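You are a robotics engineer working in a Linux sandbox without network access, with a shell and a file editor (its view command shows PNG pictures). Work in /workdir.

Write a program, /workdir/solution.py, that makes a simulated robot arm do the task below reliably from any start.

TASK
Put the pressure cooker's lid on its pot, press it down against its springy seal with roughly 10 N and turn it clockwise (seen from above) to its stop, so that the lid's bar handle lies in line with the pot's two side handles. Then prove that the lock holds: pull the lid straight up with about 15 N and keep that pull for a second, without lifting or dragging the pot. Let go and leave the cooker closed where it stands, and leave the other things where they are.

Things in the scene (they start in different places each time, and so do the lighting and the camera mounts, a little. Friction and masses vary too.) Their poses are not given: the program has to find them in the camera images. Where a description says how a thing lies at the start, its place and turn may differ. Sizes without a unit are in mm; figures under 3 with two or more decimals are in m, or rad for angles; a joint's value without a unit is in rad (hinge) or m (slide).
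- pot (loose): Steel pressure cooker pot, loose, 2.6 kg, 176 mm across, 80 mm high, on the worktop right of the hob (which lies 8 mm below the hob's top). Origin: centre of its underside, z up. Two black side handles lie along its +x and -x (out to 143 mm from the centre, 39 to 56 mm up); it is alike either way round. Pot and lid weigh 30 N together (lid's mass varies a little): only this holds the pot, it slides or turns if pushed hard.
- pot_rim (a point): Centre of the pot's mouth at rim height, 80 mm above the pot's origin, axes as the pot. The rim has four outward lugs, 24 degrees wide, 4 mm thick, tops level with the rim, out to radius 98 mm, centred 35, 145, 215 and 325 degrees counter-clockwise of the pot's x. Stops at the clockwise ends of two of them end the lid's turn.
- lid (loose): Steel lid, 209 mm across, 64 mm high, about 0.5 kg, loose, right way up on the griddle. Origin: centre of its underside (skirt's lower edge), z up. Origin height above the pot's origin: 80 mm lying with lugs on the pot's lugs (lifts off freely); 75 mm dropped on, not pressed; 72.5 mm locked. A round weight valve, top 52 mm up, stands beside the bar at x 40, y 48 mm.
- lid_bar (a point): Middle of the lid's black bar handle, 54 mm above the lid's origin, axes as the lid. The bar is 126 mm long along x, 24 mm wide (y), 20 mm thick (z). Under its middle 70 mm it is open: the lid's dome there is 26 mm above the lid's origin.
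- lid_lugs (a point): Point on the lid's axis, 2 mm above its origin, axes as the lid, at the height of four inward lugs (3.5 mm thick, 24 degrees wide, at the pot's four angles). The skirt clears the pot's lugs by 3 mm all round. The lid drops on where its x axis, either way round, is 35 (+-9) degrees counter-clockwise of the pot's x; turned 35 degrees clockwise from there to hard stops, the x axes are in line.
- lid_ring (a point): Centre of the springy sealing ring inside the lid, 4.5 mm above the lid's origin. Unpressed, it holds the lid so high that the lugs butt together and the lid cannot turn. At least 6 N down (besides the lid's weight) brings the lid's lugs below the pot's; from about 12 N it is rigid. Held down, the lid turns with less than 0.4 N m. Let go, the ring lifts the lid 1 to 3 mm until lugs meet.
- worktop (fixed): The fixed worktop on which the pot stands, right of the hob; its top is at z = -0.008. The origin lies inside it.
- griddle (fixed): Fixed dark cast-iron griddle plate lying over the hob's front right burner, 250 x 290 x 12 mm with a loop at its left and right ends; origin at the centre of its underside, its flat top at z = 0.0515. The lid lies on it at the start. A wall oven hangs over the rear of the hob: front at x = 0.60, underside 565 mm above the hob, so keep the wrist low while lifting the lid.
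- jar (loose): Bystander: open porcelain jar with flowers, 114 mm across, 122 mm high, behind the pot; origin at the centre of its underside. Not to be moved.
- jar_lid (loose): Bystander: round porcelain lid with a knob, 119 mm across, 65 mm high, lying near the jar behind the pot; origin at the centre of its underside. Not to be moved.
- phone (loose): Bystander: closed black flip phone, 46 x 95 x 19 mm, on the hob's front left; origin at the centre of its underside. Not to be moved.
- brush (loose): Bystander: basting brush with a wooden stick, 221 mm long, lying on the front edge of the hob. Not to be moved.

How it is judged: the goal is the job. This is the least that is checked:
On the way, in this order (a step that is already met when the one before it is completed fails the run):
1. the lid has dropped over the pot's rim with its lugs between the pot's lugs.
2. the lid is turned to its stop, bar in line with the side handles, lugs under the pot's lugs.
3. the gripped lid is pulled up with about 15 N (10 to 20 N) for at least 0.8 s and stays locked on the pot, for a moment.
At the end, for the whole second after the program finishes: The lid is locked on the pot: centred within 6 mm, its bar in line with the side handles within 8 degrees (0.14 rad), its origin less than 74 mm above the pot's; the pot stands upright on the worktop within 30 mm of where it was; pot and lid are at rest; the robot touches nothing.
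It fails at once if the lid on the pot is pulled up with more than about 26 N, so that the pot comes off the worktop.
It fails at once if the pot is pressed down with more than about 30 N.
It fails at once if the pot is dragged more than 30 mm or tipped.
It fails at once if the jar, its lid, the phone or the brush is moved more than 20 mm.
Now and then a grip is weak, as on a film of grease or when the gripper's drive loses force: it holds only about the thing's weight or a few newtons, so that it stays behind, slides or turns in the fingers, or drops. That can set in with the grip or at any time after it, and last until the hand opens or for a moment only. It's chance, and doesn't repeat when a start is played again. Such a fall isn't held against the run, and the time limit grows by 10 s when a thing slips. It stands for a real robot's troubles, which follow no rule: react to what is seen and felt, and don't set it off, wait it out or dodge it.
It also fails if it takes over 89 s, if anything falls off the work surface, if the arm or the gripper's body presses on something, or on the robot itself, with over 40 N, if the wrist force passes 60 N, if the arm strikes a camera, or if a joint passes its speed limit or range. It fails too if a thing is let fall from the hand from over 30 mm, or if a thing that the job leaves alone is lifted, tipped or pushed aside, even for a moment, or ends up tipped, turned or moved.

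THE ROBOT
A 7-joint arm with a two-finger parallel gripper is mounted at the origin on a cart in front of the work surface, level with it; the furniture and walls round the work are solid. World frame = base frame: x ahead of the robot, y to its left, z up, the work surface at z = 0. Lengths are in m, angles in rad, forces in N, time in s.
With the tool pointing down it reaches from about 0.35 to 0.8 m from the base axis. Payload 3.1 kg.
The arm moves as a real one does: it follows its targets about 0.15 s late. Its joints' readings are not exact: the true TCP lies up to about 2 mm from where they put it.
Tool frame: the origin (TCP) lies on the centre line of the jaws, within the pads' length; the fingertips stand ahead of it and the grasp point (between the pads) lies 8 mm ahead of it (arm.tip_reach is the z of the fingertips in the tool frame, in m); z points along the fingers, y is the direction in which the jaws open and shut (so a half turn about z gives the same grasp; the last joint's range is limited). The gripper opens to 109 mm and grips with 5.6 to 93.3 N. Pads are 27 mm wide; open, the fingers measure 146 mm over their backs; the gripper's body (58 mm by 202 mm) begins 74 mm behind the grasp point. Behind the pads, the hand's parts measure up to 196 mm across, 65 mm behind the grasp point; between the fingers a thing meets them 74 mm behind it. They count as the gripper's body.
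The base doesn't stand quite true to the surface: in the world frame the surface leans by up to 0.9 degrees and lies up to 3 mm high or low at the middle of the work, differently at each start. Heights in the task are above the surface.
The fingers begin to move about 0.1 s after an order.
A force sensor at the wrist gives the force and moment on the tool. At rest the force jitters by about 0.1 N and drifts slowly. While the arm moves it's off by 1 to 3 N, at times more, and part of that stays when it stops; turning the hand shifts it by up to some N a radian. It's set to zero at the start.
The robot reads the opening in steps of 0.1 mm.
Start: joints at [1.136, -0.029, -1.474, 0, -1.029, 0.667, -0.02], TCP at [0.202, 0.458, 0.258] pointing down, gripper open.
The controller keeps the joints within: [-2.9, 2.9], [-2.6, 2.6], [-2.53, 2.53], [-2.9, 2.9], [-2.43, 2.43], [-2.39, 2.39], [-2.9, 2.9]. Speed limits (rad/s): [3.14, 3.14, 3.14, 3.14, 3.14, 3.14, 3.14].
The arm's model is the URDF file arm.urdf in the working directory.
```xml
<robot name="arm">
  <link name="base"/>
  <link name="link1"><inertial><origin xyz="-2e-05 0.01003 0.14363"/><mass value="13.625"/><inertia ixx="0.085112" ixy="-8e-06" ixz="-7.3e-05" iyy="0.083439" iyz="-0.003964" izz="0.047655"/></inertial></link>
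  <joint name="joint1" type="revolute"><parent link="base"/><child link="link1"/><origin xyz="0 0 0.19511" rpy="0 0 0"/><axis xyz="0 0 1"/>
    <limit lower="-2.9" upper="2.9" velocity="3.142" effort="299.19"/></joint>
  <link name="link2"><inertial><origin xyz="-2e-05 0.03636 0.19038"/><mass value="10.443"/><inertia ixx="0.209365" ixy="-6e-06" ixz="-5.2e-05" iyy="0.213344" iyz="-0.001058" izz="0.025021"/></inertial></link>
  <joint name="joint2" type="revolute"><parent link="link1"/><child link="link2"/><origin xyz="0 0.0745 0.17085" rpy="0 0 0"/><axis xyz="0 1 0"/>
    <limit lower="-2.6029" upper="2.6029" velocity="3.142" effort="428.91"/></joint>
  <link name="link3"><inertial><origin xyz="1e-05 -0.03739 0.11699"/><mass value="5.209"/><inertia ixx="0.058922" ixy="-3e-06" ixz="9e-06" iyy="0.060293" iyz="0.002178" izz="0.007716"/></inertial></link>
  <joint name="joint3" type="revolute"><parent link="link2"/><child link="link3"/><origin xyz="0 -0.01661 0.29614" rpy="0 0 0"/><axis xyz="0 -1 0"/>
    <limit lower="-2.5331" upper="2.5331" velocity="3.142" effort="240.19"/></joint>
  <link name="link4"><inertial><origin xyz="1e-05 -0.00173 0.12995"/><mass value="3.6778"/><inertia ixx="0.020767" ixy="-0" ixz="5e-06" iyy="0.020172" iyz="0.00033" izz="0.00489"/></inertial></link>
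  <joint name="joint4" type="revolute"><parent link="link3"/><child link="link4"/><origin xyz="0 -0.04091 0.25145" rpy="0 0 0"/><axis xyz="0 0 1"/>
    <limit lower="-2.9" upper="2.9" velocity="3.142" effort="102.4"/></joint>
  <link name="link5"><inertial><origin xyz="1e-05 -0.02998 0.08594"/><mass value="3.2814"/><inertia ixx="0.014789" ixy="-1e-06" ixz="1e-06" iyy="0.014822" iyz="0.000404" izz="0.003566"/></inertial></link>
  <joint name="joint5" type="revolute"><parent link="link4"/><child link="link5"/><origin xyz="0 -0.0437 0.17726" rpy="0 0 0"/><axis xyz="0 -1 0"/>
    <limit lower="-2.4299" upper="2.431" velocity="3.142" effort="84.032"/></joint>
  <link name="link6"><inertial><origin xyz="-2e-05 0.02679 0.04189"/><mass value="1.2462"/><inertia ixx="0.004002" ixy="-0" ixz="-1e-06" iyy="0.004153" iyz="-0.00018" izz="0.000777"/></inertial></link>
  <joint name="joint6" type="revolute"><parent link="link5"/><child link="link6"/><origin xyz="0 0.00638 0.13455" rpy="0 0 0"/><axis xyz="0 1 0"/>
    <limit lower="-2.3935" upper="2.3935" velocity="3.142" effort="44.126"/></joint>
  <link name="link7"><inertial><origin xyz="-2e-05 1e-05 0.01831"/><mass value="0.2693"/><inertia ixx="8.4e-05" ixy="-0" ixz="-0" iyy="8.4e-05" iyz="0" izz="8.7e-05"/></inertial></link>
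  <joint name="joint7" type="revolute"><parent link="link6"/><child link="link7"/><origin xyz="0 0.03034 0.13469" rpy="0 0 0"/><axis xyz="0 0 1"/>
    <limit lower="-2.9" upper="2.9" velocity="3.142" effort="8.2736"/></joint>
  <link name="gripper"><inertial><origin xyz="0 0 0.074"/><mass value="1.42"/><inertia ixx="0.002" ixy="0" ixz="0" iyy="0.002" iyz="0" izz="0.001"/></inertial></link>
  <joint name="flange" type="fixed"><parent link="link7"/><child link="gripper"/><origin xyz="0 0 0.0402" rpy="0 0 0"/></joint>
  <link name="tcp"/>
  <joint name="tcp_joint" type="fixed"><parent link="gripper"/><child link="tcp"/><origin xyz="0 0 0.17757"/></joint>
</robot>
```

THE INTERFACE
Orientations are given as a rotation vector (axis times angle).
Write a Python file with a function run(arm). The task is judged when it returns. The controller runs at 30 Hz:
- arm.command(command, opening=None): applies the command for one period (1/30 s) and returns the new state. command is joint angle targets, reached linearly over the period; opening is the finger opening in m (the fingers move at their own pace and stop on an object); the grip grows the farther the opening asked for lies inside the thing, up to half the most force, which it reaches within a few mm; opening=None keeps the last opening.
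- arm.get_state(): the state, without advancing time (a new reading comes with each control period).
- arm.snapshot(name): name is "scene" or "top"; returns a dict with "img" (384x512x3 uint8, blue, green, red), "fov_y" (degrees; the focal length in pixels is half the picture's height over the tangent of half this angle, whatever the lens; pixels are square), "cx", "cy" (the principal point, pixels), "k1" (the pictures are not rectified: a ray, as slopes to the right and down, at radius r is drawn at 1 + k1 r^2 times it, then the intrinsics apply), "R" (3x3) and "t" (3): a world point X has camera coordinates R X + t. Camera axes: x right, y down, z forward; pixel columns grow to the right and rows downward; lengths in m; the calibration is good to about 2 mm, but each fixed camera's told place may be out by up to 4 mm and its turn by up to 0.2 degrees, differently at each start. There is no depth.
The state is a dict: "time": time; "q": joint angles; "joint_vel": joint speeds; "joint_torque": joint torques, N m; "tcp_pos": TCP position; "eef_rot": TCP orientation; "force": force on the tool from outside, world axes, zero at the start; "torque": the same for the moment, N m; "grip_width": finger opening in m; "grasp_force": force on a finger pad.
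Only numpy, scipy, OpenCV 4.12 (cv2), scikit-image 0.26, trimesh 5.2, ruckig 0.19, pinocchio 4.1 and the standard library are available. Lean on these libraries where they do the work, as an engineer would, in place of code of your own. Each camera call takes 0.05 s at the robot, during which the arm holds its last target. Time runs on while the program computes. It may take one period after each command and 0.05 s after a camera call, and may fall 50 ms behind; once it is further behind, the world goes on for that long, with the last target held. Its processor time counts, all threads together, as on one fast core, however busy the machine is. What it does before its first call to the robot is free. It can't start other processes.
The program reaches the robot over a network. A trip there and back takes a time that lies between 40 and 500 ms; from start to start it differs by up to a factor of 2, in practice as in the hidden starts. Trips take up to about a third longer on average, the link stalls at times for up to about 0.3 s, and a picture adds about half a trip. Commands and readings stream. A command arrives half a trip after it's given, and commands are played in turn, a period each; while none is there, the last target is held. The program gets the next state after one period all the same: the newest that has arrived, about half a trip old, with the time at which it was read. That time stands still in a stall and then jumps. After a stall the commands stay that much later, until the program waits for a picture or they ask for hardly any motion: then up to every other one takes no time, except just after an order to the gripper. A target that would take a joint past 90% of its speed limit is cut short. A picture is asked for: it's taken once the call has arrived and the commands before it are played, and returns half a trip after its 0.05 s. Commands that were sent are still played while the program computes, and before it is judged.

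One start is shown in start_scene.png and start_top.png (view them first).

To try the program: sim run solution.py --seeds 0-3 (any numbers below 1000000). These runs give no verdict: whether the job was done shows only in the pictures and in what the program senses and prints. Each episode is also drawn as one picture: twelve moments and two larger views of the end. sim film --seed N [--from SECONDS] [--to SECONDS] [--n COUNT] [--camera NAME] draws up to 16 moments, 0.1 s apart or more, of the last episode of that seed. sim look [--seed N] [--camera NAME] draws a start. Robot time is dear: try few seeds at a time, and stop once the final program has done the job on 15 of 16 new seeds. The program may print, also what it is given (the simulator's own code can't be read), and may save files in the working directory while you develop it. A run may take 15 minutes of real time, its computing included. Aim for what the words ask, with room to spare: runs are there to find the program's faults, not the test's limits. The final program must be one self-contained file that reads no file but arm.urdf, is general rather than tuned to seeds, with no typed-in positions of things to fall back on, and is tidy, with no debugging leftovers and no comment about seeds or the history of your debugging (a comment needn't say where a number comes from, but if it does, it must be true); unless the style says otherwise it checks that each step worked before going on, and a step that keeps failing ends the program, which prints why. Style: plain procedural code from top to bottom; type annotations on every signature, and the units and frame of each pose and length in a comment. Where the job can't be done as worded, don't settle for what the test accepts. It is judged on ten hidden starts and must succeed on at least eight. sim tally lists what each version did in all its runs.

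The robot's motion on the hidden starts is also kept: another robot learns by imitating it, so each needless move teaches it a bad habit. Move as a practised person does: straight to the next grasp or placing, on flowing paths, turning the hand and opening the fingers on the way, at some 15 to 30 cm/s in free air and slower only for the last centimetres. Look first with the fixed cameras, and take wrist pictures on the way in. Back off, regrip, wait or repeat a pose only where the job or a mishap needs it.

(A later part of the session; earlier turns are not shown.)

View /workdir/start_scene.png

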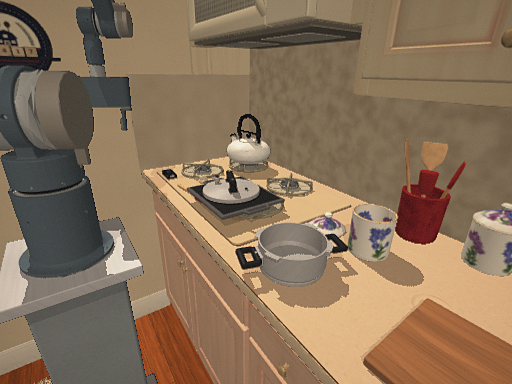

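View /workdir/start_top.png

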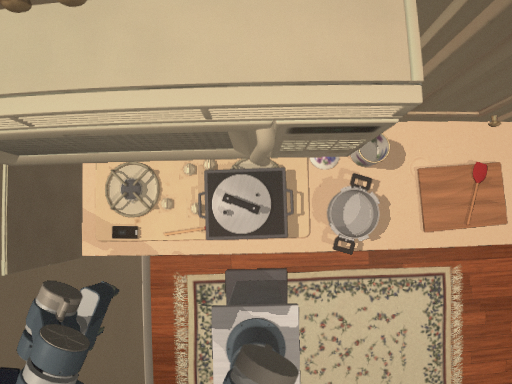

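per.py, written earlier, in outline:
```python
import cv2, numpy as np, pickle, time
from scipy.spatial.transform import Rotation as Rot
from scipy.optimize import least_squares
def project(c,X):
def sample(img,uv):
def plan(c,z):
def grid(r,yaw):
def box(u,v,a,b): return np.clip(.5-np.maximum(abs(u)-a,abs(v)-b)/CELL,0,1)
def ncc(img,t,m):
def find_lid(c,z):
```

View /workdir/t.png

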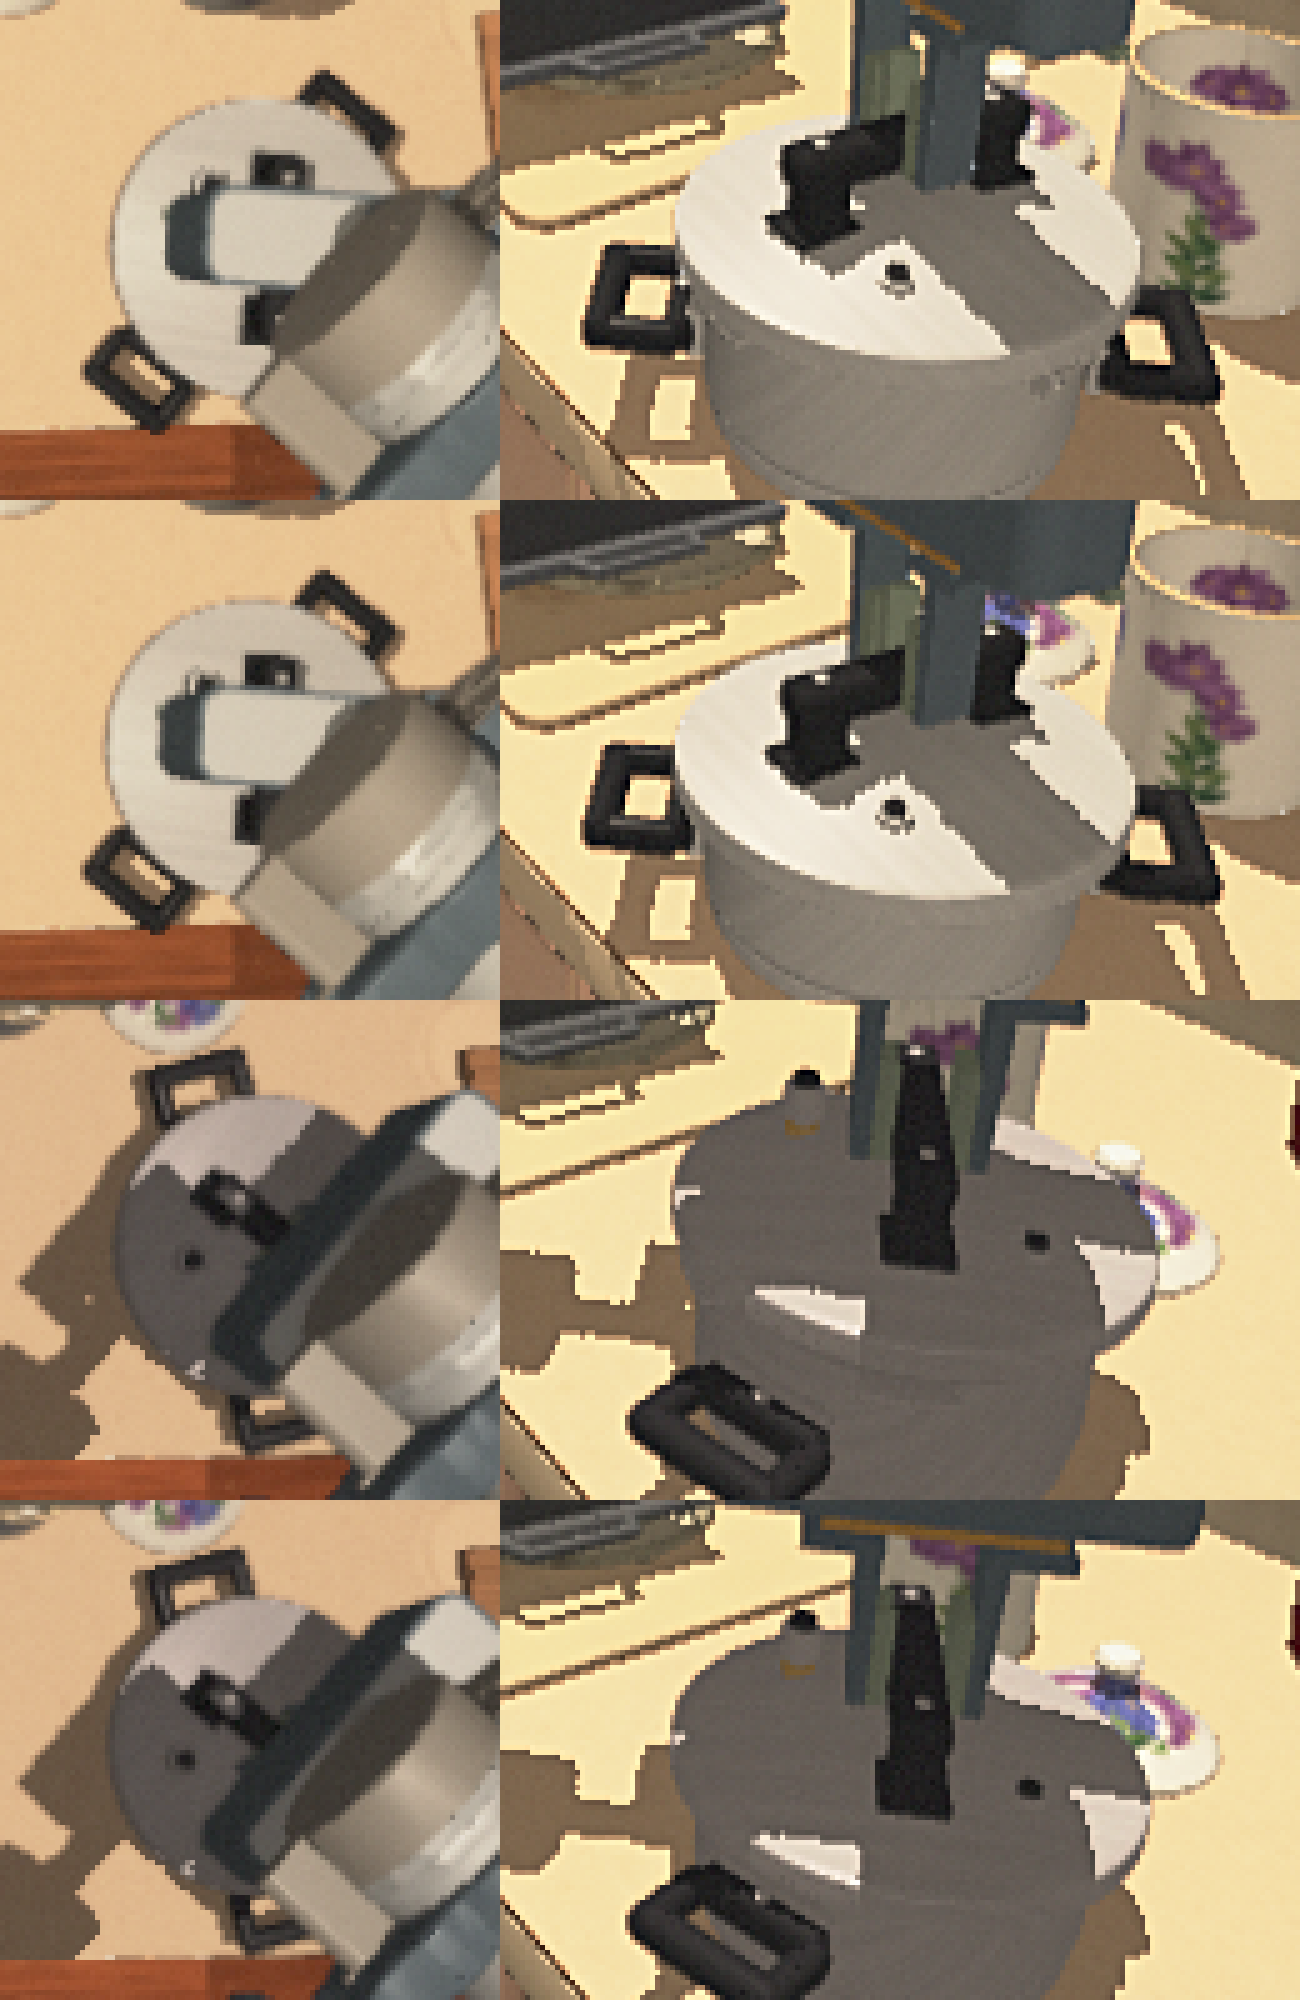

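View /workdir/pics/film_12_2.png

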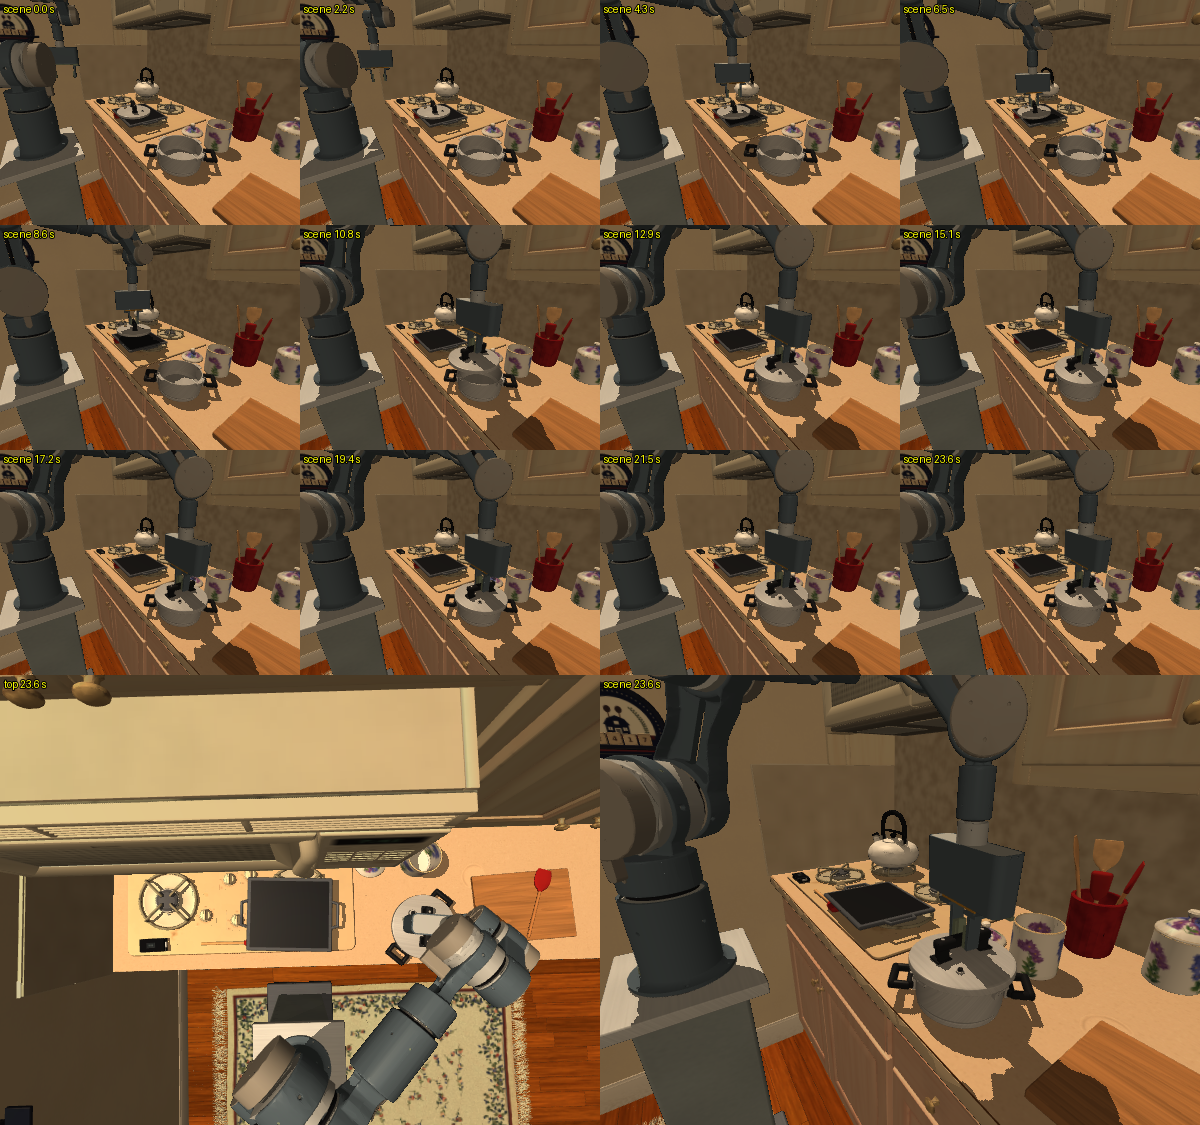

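```bash
cd /workdir; cat > j.py <<'E'
from per import *
O=[]
for i in range(10):
    d=pickle.load(open(f'data/s{i}.pkl','rb'))[0]
    y,x=np.meshgrid(np.arange(-.1,-.6,-.0015),np.arange(.85,.35,-.0015))
    im=sample(d['scene']['img'],project(d['scene'],np.dstack([x,y,0*x+.114])))
    for xx in(.6,.65): r=int((.85-xx)/.0015);im[r]=(0,0,255)
    O.append(im)
cv2.imwrite('t.png',np.vstack([np.hstack(O[:5]),np.hstack(O[5:])]))
L=pickle.load(open('data/e5733674.pkl','rb'))[0]
for p,q,s in L[:12]: print(round(s['time'],2),(q-s['q']).round(4))
print(pickle.load(open('data/e5733674.pkl','rb'))[1][0][1])
E
python j.py
```

View /workdir/t.png

```text
0.84 [-5.000e-04 -5.400e-03  1.520e-02 -1.300e-03  1.200e-03 -1.000e-04
  3.141e+00]
0.88 [-6.0000e-04 -5.6000e-03  1.5000e-02 -1.3000e-03  1.2000e-03 -1.0000e-04
  3.1407e+00]
0.92 [-1.00e-03 -6.10e-03  1.45e-02 -1.30e-03  1.30e-03 -1.00e-04  3.14e+00]
0.95 [-1.8000e-03 -7.0000e-03  1.3500e-02 -1.3000e-03  1.5000e-03 -1.0000e-04
  3.1386e+00]
0.98 [-3.0000e-03 -8.5000e-03  1.1800e-02 -1.3000e-03  1.7000e-03 -1.0000e-04
  3.1245e+00]
1.02 [-4.8000e-03 -1.0500e-02  9.3000e-03 -1.3000e-03  2.0000e-03 -1.0000e-04
  3.0974e+00]
1.04 [-7.3000e-03 -1.3300e-02  6.0000e-03 -1.3000e-03  2.4000e-03 -1.0000e-04
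  3.0645e+00]
1.08 [-1.0400e-02 -1.7000e-02  1.8000e-03 -1.3000e-03  3.0000e-03 -1.0000e-04
  2.9917e+00]
1.11 [-1.4400e-02 -2.1500e-02 -3.4000e-03 -1.3000e-03  3.8000e-03 -1.0000e-04
  2.9365e+00]
1.13 [-1.9200e-02 -2.6900e-02 -9.7000e-03 -1.3000e-03  4.6000e-03 -1.0000e-04
  2.8804e+00]
1.17 [-2.500e-02 -3.320e-02 -1.710e-02 -1.300e-03  5.600e-03 -1.000e-04
  2.801e+00]
1.22 [-3.1700e-02 -4.0500e-02 -2.5500e-02 -1.3000e-03  6.6000e-03 -1.0000e-04
  2.6732e+00]
{'time': 0.3167, 'q': array([ 1.13587554e+00, -2.16424145e-02, -1.48666562e+00,  1.31667118e-03,
       -1.03175542e+00,  6.67168470e-01, -1.99994964e-02]), 'joint_vel': array([-4.10423984e-06,  2.61268638e-03, -2.74312244e-03,  1.46765362e-03,
       -1.29283949e-03,  1.65746370e-03, -7.88072601e-04]), 'joint_torque': array([ 6.78564688e-01, -4.93280964e+01,  4.93336407e+01, -2.46695256e+00,
        3.53838989e+00,  1.86672414e-02,  1.33417701e-02]), 'tcp_pos': array([0.19805308, 0.4514833 , 0.24737754]), 'eef_rot': array([ 1.70568246, -2.61473739,  0.01674325]), 'force': array([-0.53000365, -0.12345952, -0.74510142]), 'torque': array([-0.03396096,  0.03540608, -0.00307954]), 'grasp_force': 0.0, 'grip_width': 0.109384}
```

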